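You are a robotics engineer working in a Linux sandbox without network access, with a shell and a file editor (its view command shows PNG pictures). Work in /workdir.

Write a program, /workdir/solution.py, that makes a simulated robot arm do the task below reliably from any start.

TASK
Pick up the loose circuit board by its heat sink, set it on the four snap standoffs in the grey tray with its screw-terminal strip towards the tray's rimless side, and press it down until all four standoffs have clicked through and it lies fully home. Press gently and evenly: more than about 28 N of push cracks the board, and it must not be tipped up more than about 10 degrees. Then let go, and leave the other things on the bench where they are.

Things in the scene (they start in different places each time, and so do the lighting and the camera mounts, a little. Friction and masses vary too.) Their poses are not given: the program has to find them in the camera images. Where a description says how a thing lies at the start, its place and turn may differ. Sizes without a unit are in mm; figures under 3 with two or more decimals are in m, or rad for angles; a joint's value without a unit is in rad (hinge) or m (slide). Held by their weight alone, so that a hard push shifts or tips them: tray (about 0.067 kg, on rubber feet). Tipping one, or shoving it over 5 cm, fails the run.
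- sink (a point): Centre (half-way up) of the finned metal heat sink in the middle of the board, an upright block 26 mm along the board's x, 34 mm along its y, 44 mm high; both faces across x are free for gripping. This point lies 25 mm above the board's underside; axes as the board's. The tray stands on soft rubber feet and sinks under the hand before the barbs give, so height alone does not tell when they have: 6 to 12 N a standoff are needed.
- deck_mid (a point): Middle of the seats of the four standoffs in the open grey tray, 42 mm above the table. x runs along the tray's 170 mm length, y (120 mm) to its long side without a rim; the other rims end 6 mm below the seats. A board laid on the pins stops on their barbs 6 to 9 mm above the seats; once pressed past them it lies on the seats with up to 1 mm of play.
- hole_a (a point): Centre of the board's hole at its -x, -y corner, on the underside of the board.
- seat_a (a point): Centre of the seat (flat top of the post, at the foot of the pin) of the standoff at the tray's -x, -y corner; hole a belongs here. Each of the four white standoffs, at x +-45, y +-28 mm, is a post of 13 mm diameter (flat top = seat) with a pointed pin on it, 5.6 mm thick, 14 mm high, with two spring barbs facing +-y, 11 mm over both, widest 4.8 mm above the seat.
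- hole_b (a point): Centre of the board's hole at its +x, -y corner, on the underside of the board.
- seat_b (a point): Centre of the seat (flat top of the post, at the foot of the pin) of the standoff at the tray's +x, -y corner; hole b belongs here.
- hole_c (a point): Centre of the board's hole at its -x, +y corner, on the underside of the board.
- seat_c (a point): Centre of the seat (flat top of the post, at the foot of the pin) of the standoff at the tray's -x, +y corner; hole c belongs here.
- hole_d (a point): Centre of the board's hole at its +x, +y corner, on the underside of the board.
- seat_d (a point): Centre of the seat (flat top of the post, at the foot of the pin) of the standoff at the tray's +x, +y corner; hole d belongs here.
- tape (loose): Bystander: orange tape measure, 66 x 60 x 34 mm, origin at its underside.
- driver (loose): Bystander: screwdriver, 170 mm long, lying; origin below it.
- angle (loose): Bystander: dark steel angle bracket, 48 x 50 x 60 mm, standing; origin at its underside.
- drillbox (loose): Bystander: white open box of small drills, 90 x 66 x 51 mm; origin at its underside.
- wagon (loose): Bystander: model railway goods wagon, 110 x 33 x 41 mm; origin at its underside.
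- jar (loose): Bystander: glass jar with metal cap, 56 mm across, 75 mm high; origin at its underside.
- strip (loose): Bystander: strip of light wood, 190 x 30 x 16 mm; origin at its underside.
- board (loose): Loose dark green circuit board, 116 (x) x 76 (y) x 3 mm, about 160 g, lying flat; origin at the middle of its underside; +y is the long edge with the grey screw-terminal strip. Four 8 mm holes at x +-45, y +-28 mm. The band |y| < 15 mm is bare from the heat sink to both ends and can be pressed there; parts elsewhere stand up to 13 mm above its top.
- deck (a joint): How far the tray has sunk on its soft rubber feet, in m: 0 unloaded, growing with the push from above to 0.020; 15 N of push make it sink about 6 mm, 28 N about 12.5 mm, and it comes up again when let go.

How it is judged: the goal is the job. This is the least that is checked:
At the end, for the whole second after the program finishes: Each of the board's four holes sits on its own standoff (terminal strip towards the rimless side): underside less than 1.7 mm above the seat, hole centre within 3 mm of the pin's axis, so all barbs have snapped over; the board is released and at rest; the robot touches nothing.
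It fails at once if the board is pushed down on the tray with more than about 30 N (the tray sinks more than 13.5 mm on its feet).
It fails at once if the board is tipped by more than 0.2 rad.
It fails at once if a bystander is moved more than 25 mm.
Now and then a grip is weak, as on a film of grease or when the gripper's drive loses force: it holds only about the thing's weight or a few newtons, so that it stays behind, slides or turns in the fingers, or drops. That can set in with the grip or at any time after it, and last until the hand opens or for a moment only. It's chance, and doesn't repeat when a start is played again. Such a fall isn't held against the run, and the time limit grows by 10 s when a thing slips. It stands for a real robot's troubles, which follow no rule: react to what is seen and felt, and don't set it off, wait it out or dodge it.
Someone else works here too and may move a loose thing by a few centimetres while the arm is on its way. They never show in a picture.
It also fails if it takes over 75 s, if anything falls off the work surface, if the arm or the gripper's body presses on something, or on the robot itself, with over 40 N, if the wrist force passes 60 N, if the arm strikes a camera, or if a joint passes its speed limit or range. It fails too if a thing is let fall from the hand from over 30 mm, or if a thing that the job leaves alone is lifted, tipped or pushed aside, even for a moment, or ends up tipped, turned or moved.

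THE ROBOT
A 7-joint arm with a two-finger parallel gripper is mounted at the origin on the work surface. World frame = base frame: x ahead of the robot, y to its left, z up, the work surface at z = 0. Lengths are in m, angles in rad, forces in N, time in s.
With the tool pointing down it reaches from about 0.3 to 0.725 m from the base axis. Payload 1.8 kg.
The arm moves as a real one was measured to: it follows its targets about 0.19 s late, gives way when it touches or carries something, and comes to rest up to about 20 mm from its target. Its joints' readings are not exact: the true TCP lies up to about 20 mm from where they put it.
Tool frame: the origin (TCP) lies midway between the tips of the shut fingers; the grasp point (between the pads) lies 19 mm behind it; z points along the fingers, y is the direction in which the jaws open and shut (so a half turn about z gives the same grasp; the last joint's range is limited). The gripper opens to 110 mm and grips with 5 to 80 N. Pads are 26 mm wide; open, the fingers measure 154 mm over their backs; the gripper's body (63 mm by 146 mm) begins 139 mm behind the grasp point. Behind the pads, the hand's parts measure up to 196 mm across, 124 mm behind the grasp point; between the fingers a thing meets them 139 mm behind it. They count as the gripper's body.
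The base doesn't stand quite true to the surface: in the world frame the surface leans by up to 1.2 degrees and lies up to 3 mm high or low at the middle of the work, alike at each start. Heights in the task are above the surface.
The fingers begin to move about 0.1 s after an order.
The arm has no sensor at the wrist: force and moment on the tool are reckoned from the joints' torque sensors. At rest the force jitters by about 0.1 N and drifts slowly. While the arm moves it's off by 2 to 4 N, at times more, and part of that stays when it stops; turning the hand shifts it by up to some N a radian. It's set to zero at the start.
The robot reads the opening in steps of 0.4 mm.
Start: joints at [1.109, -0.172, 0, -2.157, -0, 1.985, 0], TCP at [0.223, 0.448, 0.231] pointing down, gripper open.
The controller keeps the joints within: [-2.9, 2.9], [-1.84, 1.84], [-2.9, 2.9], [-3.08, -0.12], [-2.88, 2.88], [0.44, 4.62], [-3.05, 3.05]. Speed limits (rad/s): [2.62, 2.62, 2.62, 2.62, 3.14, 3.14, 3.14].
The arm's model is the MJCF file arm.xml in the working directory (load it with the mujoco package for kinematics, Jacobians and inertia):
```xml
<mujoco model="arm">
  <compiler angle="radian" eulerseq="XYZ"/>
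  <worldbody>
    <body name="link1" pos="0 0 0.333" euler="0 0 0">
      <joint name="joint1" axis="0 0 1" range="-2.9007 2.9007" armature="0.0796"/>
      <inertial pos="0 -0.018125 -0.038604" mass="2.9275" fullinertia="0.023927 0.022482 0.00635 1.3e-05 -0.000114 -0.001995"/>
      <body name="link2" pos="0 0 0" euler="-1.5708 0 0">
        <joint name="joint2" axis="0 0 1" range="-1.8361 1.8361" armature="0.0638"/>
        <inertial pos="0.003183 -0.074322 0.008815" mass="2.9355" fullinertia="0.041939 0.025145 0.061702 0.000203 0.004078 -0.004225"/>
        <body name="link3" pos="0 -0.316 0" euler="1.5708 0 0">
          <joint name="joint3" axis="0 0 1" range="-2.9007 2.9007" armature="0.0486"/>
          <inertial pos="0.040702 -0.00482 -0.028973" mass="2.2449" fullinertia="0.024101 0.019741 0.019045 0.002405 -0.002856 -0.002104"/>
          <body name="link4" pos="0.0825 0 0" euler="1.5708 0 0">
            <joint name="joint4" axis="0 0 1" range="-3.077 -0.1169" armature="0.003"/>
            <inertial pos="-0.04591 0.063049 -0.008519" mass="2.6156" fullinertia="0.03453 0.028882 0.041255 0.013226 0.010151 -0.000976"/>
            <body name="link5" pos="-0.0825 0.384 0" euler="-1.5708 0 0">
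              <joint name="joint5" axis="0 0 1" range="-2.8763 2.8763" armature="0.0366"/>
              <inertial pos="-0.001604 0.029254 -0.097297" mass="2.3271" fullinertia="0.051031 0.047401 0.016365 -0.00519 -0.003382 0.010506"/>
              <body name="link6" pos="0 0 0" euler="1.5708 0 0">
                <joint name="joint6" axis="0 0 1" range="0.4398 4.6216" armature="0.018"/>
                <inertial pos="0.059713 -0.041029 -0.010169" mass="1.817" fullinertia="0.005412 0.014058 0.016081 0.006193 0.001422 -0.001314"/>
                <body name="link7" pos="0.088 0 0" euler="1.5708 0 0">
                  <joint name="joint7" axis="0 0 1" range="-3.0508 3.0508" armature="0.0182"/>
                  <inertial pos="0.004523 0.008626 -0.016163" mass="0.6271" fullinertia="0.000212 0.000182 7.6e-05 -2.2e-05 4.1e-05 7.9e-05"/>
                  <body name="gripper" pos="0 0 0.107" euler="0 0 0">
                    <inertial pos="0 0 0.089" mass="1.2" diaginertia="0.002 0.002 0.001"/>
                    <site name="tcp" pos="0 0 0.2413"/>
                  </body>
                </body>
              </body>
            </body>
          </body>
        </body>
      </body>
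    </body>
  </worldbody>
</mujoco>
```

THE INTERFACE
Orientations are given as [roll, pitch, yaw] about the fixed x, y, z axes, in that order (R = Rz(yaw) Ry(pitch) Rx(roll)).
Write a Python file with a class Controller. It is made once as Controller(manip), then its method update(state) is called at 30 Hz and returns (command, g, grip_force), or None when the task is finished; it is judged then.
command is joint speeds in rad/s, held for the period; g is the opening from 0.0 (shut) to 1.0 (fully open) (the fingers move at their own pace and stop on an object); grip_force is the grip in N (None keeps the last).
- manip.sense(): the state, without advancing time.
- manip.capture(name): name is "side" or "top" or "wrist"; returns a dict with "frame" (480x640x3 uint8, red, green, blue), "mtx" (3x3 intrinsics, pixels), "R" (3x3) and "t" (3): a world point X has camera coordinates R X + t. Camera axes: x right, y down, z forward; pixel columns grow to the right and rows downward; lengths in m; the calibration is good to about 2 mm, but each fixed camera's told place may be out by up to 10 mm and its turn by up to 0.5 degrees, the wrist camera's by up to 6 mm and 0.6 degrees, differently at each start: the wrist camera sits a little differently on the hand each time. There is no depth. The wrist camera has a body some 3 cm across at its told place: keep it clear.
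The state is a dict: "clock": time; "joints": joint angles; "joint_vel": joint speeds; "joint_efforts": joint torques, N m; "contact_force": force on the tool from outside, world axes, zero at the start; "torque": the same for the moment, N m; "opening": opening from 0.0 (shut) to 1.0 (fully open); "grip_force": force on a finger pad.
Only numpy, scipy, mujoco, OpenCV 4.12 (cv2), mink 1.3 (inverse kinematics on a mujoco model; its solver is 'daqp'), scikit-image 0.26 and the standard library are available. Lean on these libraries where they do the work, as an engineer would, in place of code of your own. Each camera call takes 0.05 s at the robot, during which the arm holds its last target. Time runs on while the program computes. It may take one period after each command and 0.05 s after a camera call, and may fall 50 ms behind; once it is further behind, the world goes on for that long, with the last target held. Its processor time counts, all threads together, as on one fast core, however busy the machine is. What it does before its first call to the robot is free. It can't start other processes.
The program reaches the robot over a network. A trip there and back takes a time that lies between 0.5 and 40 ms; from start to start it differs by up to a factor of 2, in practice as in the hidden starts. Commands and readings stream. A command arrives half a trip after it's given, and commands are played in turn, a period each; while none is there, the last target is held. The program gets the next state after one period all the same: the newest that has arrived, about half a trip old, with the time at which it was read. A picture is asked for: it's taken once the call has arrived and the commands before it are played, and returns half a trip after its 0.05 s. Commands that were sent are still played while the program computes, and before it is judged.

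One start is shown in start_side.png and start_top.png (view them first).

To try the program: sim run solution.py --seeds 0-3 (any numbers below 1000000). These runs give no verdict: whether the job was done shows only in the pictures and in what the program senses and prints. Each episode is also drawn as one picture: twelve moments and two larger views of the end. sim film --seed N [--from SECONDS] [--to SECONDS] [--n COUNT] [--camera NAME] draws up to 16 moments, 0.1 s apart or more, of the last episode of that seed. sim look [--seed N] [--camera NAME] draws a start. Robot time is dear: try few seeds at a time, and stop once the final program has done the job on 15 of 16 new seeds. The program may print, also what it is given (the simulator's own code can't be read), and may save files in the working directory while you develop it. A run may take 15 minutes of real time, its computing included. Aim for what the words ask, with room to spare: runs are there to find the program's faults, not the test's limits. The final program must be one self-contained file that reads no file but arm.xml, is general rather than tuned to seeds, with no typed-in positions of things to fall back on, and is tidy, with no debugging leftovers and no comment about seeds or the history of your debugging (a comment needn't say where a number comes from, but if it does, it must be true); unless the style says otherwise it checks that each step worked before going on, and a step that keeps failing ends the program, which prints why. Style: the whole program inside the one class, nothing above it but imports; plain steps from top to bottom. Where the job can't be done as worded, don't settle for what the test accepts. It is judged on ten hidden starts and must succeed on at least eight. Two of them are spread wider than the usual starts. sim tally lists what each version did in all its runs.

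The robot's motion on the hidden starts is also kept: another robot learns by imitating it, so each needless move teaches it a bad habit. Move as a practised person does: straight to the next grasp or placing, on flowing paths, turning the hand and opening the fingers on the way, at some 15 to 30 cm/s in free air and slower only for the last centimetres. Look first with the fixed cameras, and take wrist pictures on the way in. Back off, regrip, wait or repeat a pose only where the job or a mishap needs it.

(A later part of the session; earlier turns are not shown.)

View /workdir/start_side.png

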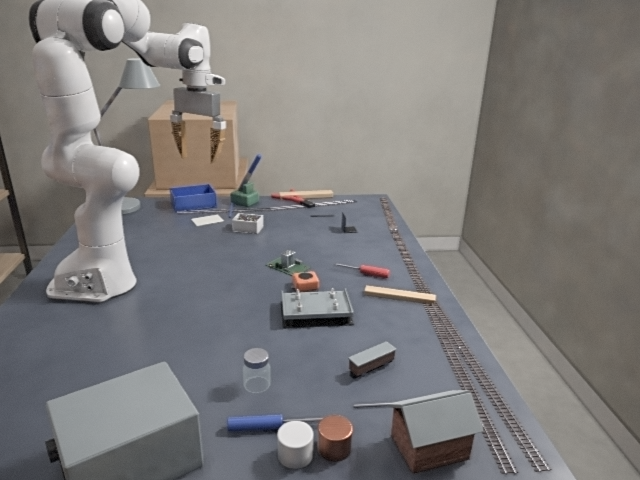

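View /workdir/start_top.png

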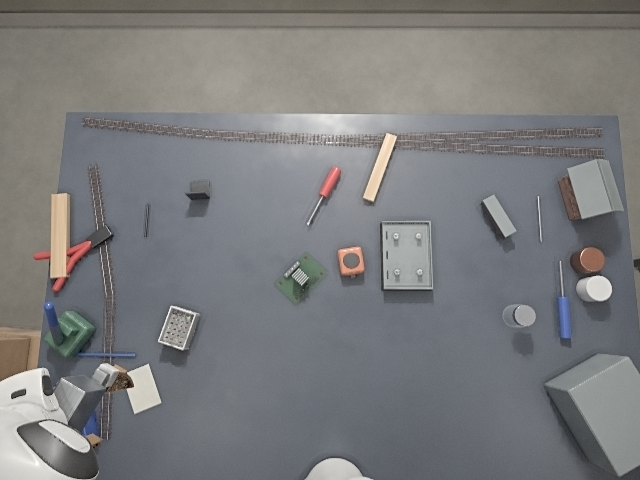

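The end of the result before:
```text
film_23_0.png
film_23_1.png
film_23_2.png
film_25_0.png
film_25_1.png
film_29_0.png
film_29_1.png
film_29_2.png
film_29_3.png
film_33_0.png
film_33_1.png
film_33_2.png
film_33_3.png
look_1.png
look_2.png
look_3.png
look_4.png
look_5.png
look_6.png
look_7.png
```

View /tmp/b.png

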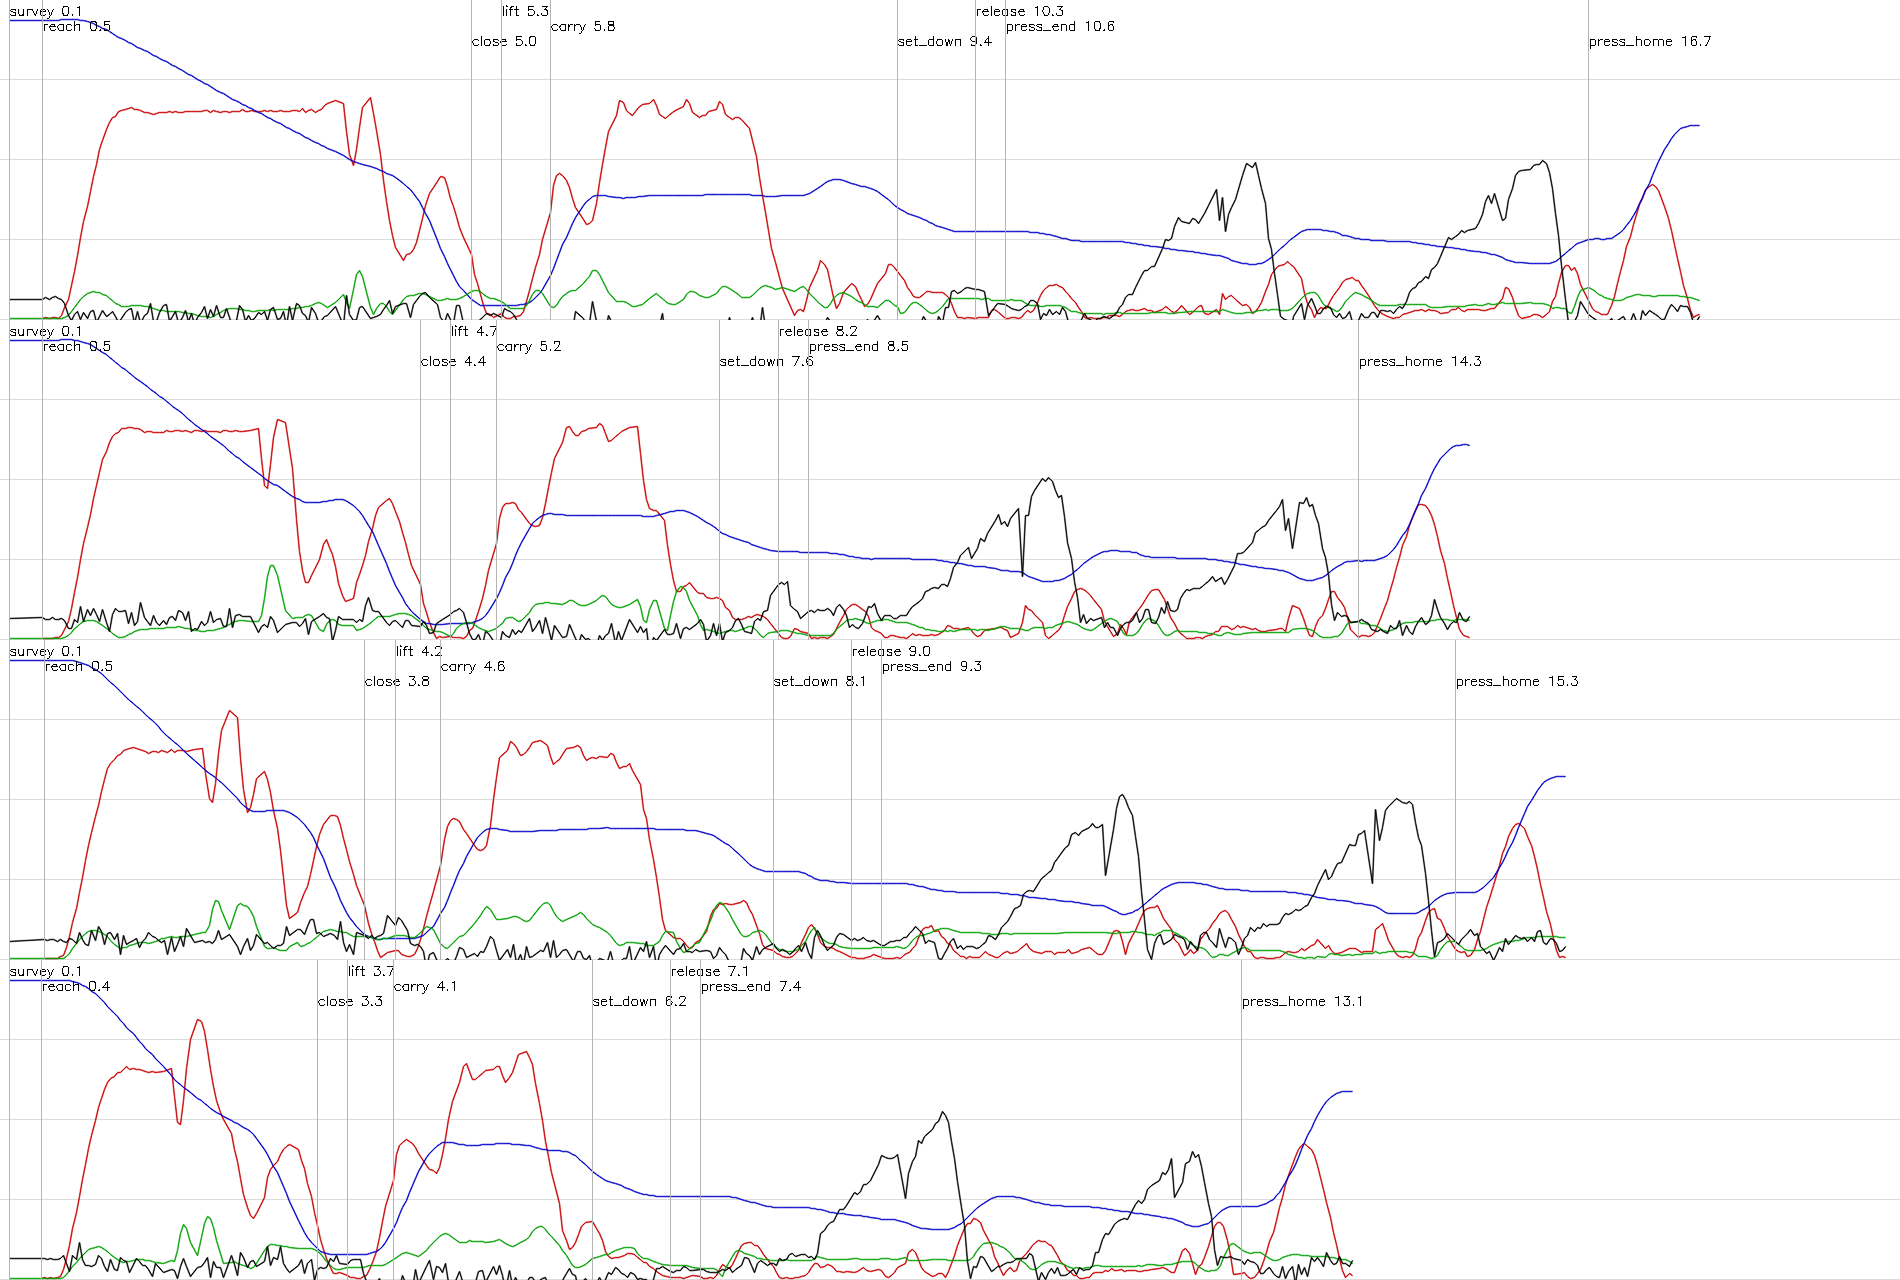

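```bash
cd /workdir; python dev/show.py -305_169 f 5 10.5; python dev/show.py 160_-290 f 5.5 9; python dev/show.py -65_253 f 6 9; python - <<'E'
import pickle
for k in ('old/run_-305_169','run_-305_169','run_160_-290'):
  L=pickle.load(open(f'data/{k}.pkl','rb'))[0]
  print([(round(float(l['st']['clock']),2),round(l['st']['grip_force']),round(l['st']['opening']*110,1)) for l in L if 'carry' in l['step'] and round(l['st']['grip_force']) not in (50,80)])
E
python dev/show.py -305_169 p 7.4 10.5 1
```

View /tmp/a.png

```text
6 5.28 board 0.004 97 102 [ 576.4 -290.9   -0.2    0.4    2.3   98.7] in hand [  -0.2   -0.7   10.6 -179.8   -0.5]
7 5.79 board 0.004 98 102 [ 577.7 -291.2   16.     0.4    3.    98.7] in hand [  -0.2   -0.6   10.4 -179.4   -1. ]
8 6.14 board 0.004 93 102 [ 577.9 -289.3   70.5    0.3    2.8   98.1] in hand [  -0.4   -0.6   11.5 -179.4   -0.6]
9 6.49 board 0.004 94 102 [ 564.9 -238.3   82.6    0.4    2.6   87.2] in hand [  -0.4   -0.6   11.3 -179.4   -0.9]
10 6.84 board 0.004 95 102 [ 542.1 -148.9   83.2   -0.2    2.2   69.2] in hand [  -0.4   -0.6   11.3 -180.    -1. ]
11 7.19 board 0.004 99 102 [519.  -60.7  83.2  -1.    1.   51.1] in hand [ -0.2  -0.4  11.8 179.4  -0.4]
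12 7.54 board 0.004 92 102 [496.3  27.8  83.7  -0.8  -0.   32.8] in hand [ -0.4  -0.4  11.8 179.4   0. ]
13 7.89 board 0.004 99 103 [474.6 114.6  83.4  -1.5  -0.   14.9] in hand [ -0.1  -0.4  12.3 178.4  -0.2]
13 7.89 tray 0.04 25 166 [471.8 132.1  45.7   1.8  -0.2  13. ] in hand [ -17.7   -2.1   50.1 -178.3    0. ]
14 8.24 board 0.004 101 102 [461.1 164.8  82.6  -0.7   0.2   5. ] in hand [ -0.1  -0.4  11.9 179.   -0.2]
14 8.24 tray 0.04 119 173 [471.4 165.6  69.    1.4   1.7   5.2] in hand [   0.1  -10.7   25.5 -179.    -1.8]
14 8.24 tray 0.04 31 174 [474.9 164.5  75.7  -1.    0.1   3.6] in hand [  1.5 -14.   18.8 178.7  -0.1]
14 8.24 tray 0.04 124 176 [469.3 168.8  73.6   0.9   1.7   5. ] in hand [  -3.3   -8.9   20.9 -179.5   -1.8]
15 8.61 board 0.004 101 102 [464.1 167.2  85.2  -0.4  -0.2   4.1] in hand [ -0.2  -0.4  12.4 178.6   0.4]
15 8.61 tray 0.012 131 186 [473.7 161.8  69.4   1.    4.1   5.1] in hand [   6.2   -9.6   28.1 -180.    -3.9]
16 8.97 board 0.004 99 102 [473.1 164.5  93.3   0.6   1.5   4.8] in hand [ -0.2  -0.4  12.2 178.7   0.3]
16 8.97 tray 0.012 108 178 [474.5 163.3  69.1   2.3   4.4   5.5] in hand [   1.9   -2.3   36.3 -179.6   -2.7]
16 8.97 tray 0.04 140 182 [478.9 166.7  47.8   0.1   0.9   4.7] in hand [ -0.4  -7.7  57.5 178.2   0.8]
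17 9.32 board 0.004 101 102 [476.  161.6  84.1   0.7   2.4   5. ] in hand [ -0.2  -0.4  12.2 178.9   0.6]
17 9.32 tray 0.012 146 176 [477.9 166.5  47.1  -0.1  -0.4   4.6] in hand [ -3.8  -4.7  49.3 178.1   3.5]
18 10.27 board 0.004 101 102 [476.8 168.3  55.8   0.6   0.3   5.1] in hand [ -0.2  -0.4  11.6 179.5   0. ]
18 10.27 tray 0.012 146 173 [477.1 168.6  47.7   0.   -0.6   4.8] in hand [ -0.3  -0.7  19.8 178.9   1. ]
11 5.69 board 0.004 89 103 [561.4  -0.6  88.4   0.1  -1.5 -24.3] in hand [ -0.4  -0.4  10.2 179.6   0.3]
12 6.04 board 0.004 93 103 [526.9 -84.4  89.    0.5  -0.5 -23.1] in hand [  -0.3   -0.3   10.5 -179.9   -0.2]
13 6.39 board 0.004 97 103 [ 496.3 -168.7   90.4    0.6   -0.4  -22. ] in hand [  -0.4   -0.4   10.5 -179.8   -0.2]
14 6.74 board 0.004 95 103 [ 463.3 -247.5   90.1   -0.     1.   -20.9] in hand [ -0.4  -0.4  10.3 179.8  -1. ]
14 6.74 tray 0.04 13 173 [ 467.5 -251.9   45.1    0.     0.1  -16.7] in hand [ -3.1   5.1  55.3 179.9  -0.2]
15 7.09 board 0.004 95 103 [ 448.5 -286.1   89.3   -0.2    1.1  -20.2] in hand [ -0.4  -0.4  10.1 179.8  -1.1]
15 7.09 tray 0.04 111 111 [ 444.  -311.5   39.8   -1.6    0.1  -20.5] in hand [-25.7   4.1  59.6 178.4  -0.1]
16 7.44 board 0.004 95 103 [ 445.3 -292.6   87.8   -0.3    1.1  -20.3] in hand [ -0.3  -0.4  10.1 179.7  -1.3]
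16 7.44 tray 0.012 125 129 [ 443.3 -311.5   39.2   -0.7   -0.6  -20.3] in hand [-18.8   4.2  58.7 179.2   0.4]
17 7.79 board 0.004 97 103 [ 445.2 -307.5   72.1   -0.6   -0.4  -20.3] in hand [  -0.4   -0.4   10.8 -179.8   -0.4]
17 7.79 tray 0.012 174 178 [ 442.8 -310.8   38.8   -0.6   -1.1  -20.3] in hand [  -3.9   -1.9   44.1 -179.8    0.3]
18 8.14 board 0.004 89 103 [ 442.3 -309.    56.6   -0.5   -1.5  -20.1] in hand [  -0.3   -0.5   10.8 -179.7    0.3]
18 8.14 tray 0.012 170 177 [ 443.  -309.7   39.1   -0.6   -1.1  -20.2] in hand [  -0.4    0.    28.3 -179.7   -0.2]
19 8.96 board 0.004 92 103 [ 443.3 -308.6   47.7   -0.6   -1.4  -19.8] in hand [  -0.3   -0.5   10.7 -179.8    0.5]
19 8.96 tray 0.012 178 182 [ 443.1 -309.2   39.1   -1.    -1.   -20.2] in hand [ -0.8  -0.5  19.3 179.9   0.1]
11 6.28 board 0.004 97 104 [490.8  60.4  84.5  -1.1  -1.4  14.1] in hand [  2.   -0.3  10.7 178.6   1.2]
12 6.62 board 0.004 94 104 [496.4 150.7  84.6  -0.7  -1.   18.9] in hand [  2.   -0.4  10.5 178.5   1.5]
12 6.62 tray 0.04 237 263 [526.4 228.7  47.2  -1.   -1.7  23.4] in hand [ 65.9  53.1  48.3 178.1   2.2]
13 6.99 board 0.004 94 104 [505.1 226.7  85.   -0.4  -0.5  23. ] in hand [  2.   -0.4  10.6 178.5   1.5]
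13 6.99 tray 0.012 164 166 [528.6 229.5  48.8  -0.7  -1.6  23.4] in hand [ -5.2  23.   46.3 178.1   2.6]
14 7.34 board 0.004 86 104 [523.2 232.1  86.3  -1.7   1.   23. ] in hand [  1.9  -0.4   9.7 177.4  -0.4]
14 7.34 tray 0.012 163 163 [528.7 229.2  48.7  -0.8  -1.5  23.4] in hand [ -3.6   4.   47.2 178.3   2.2]
15 8.19 board 0.004 94 104 [528.1 229.8  57.    0.2  -2.8  23.6] in hand [  1.9  -0.2  10.7 178.4   1.1]
15 8.19 tray 0.012 186 190 [527.7 230.5  48.5  -1.1  -1.3  23.5] in hand [  2.4  -0.6  19.2 177.1  -0.3]
16 8.51 board 0.015 117 147 [527.5 230.2  55.5  -0.8  -2.3  23.6] in hand [  2.8  -1.3  11.  177.4   0.3]
16 8.51 tray 0.012 201 216 [527.4 230.7  48.8  -1.2  -1.6  23.5] in hand [  3.1  -1.4  17.7 177.   -0.3]
[(6.84, 16, 25.3), (6.88, 15, 24.9)]
[]
[]
```

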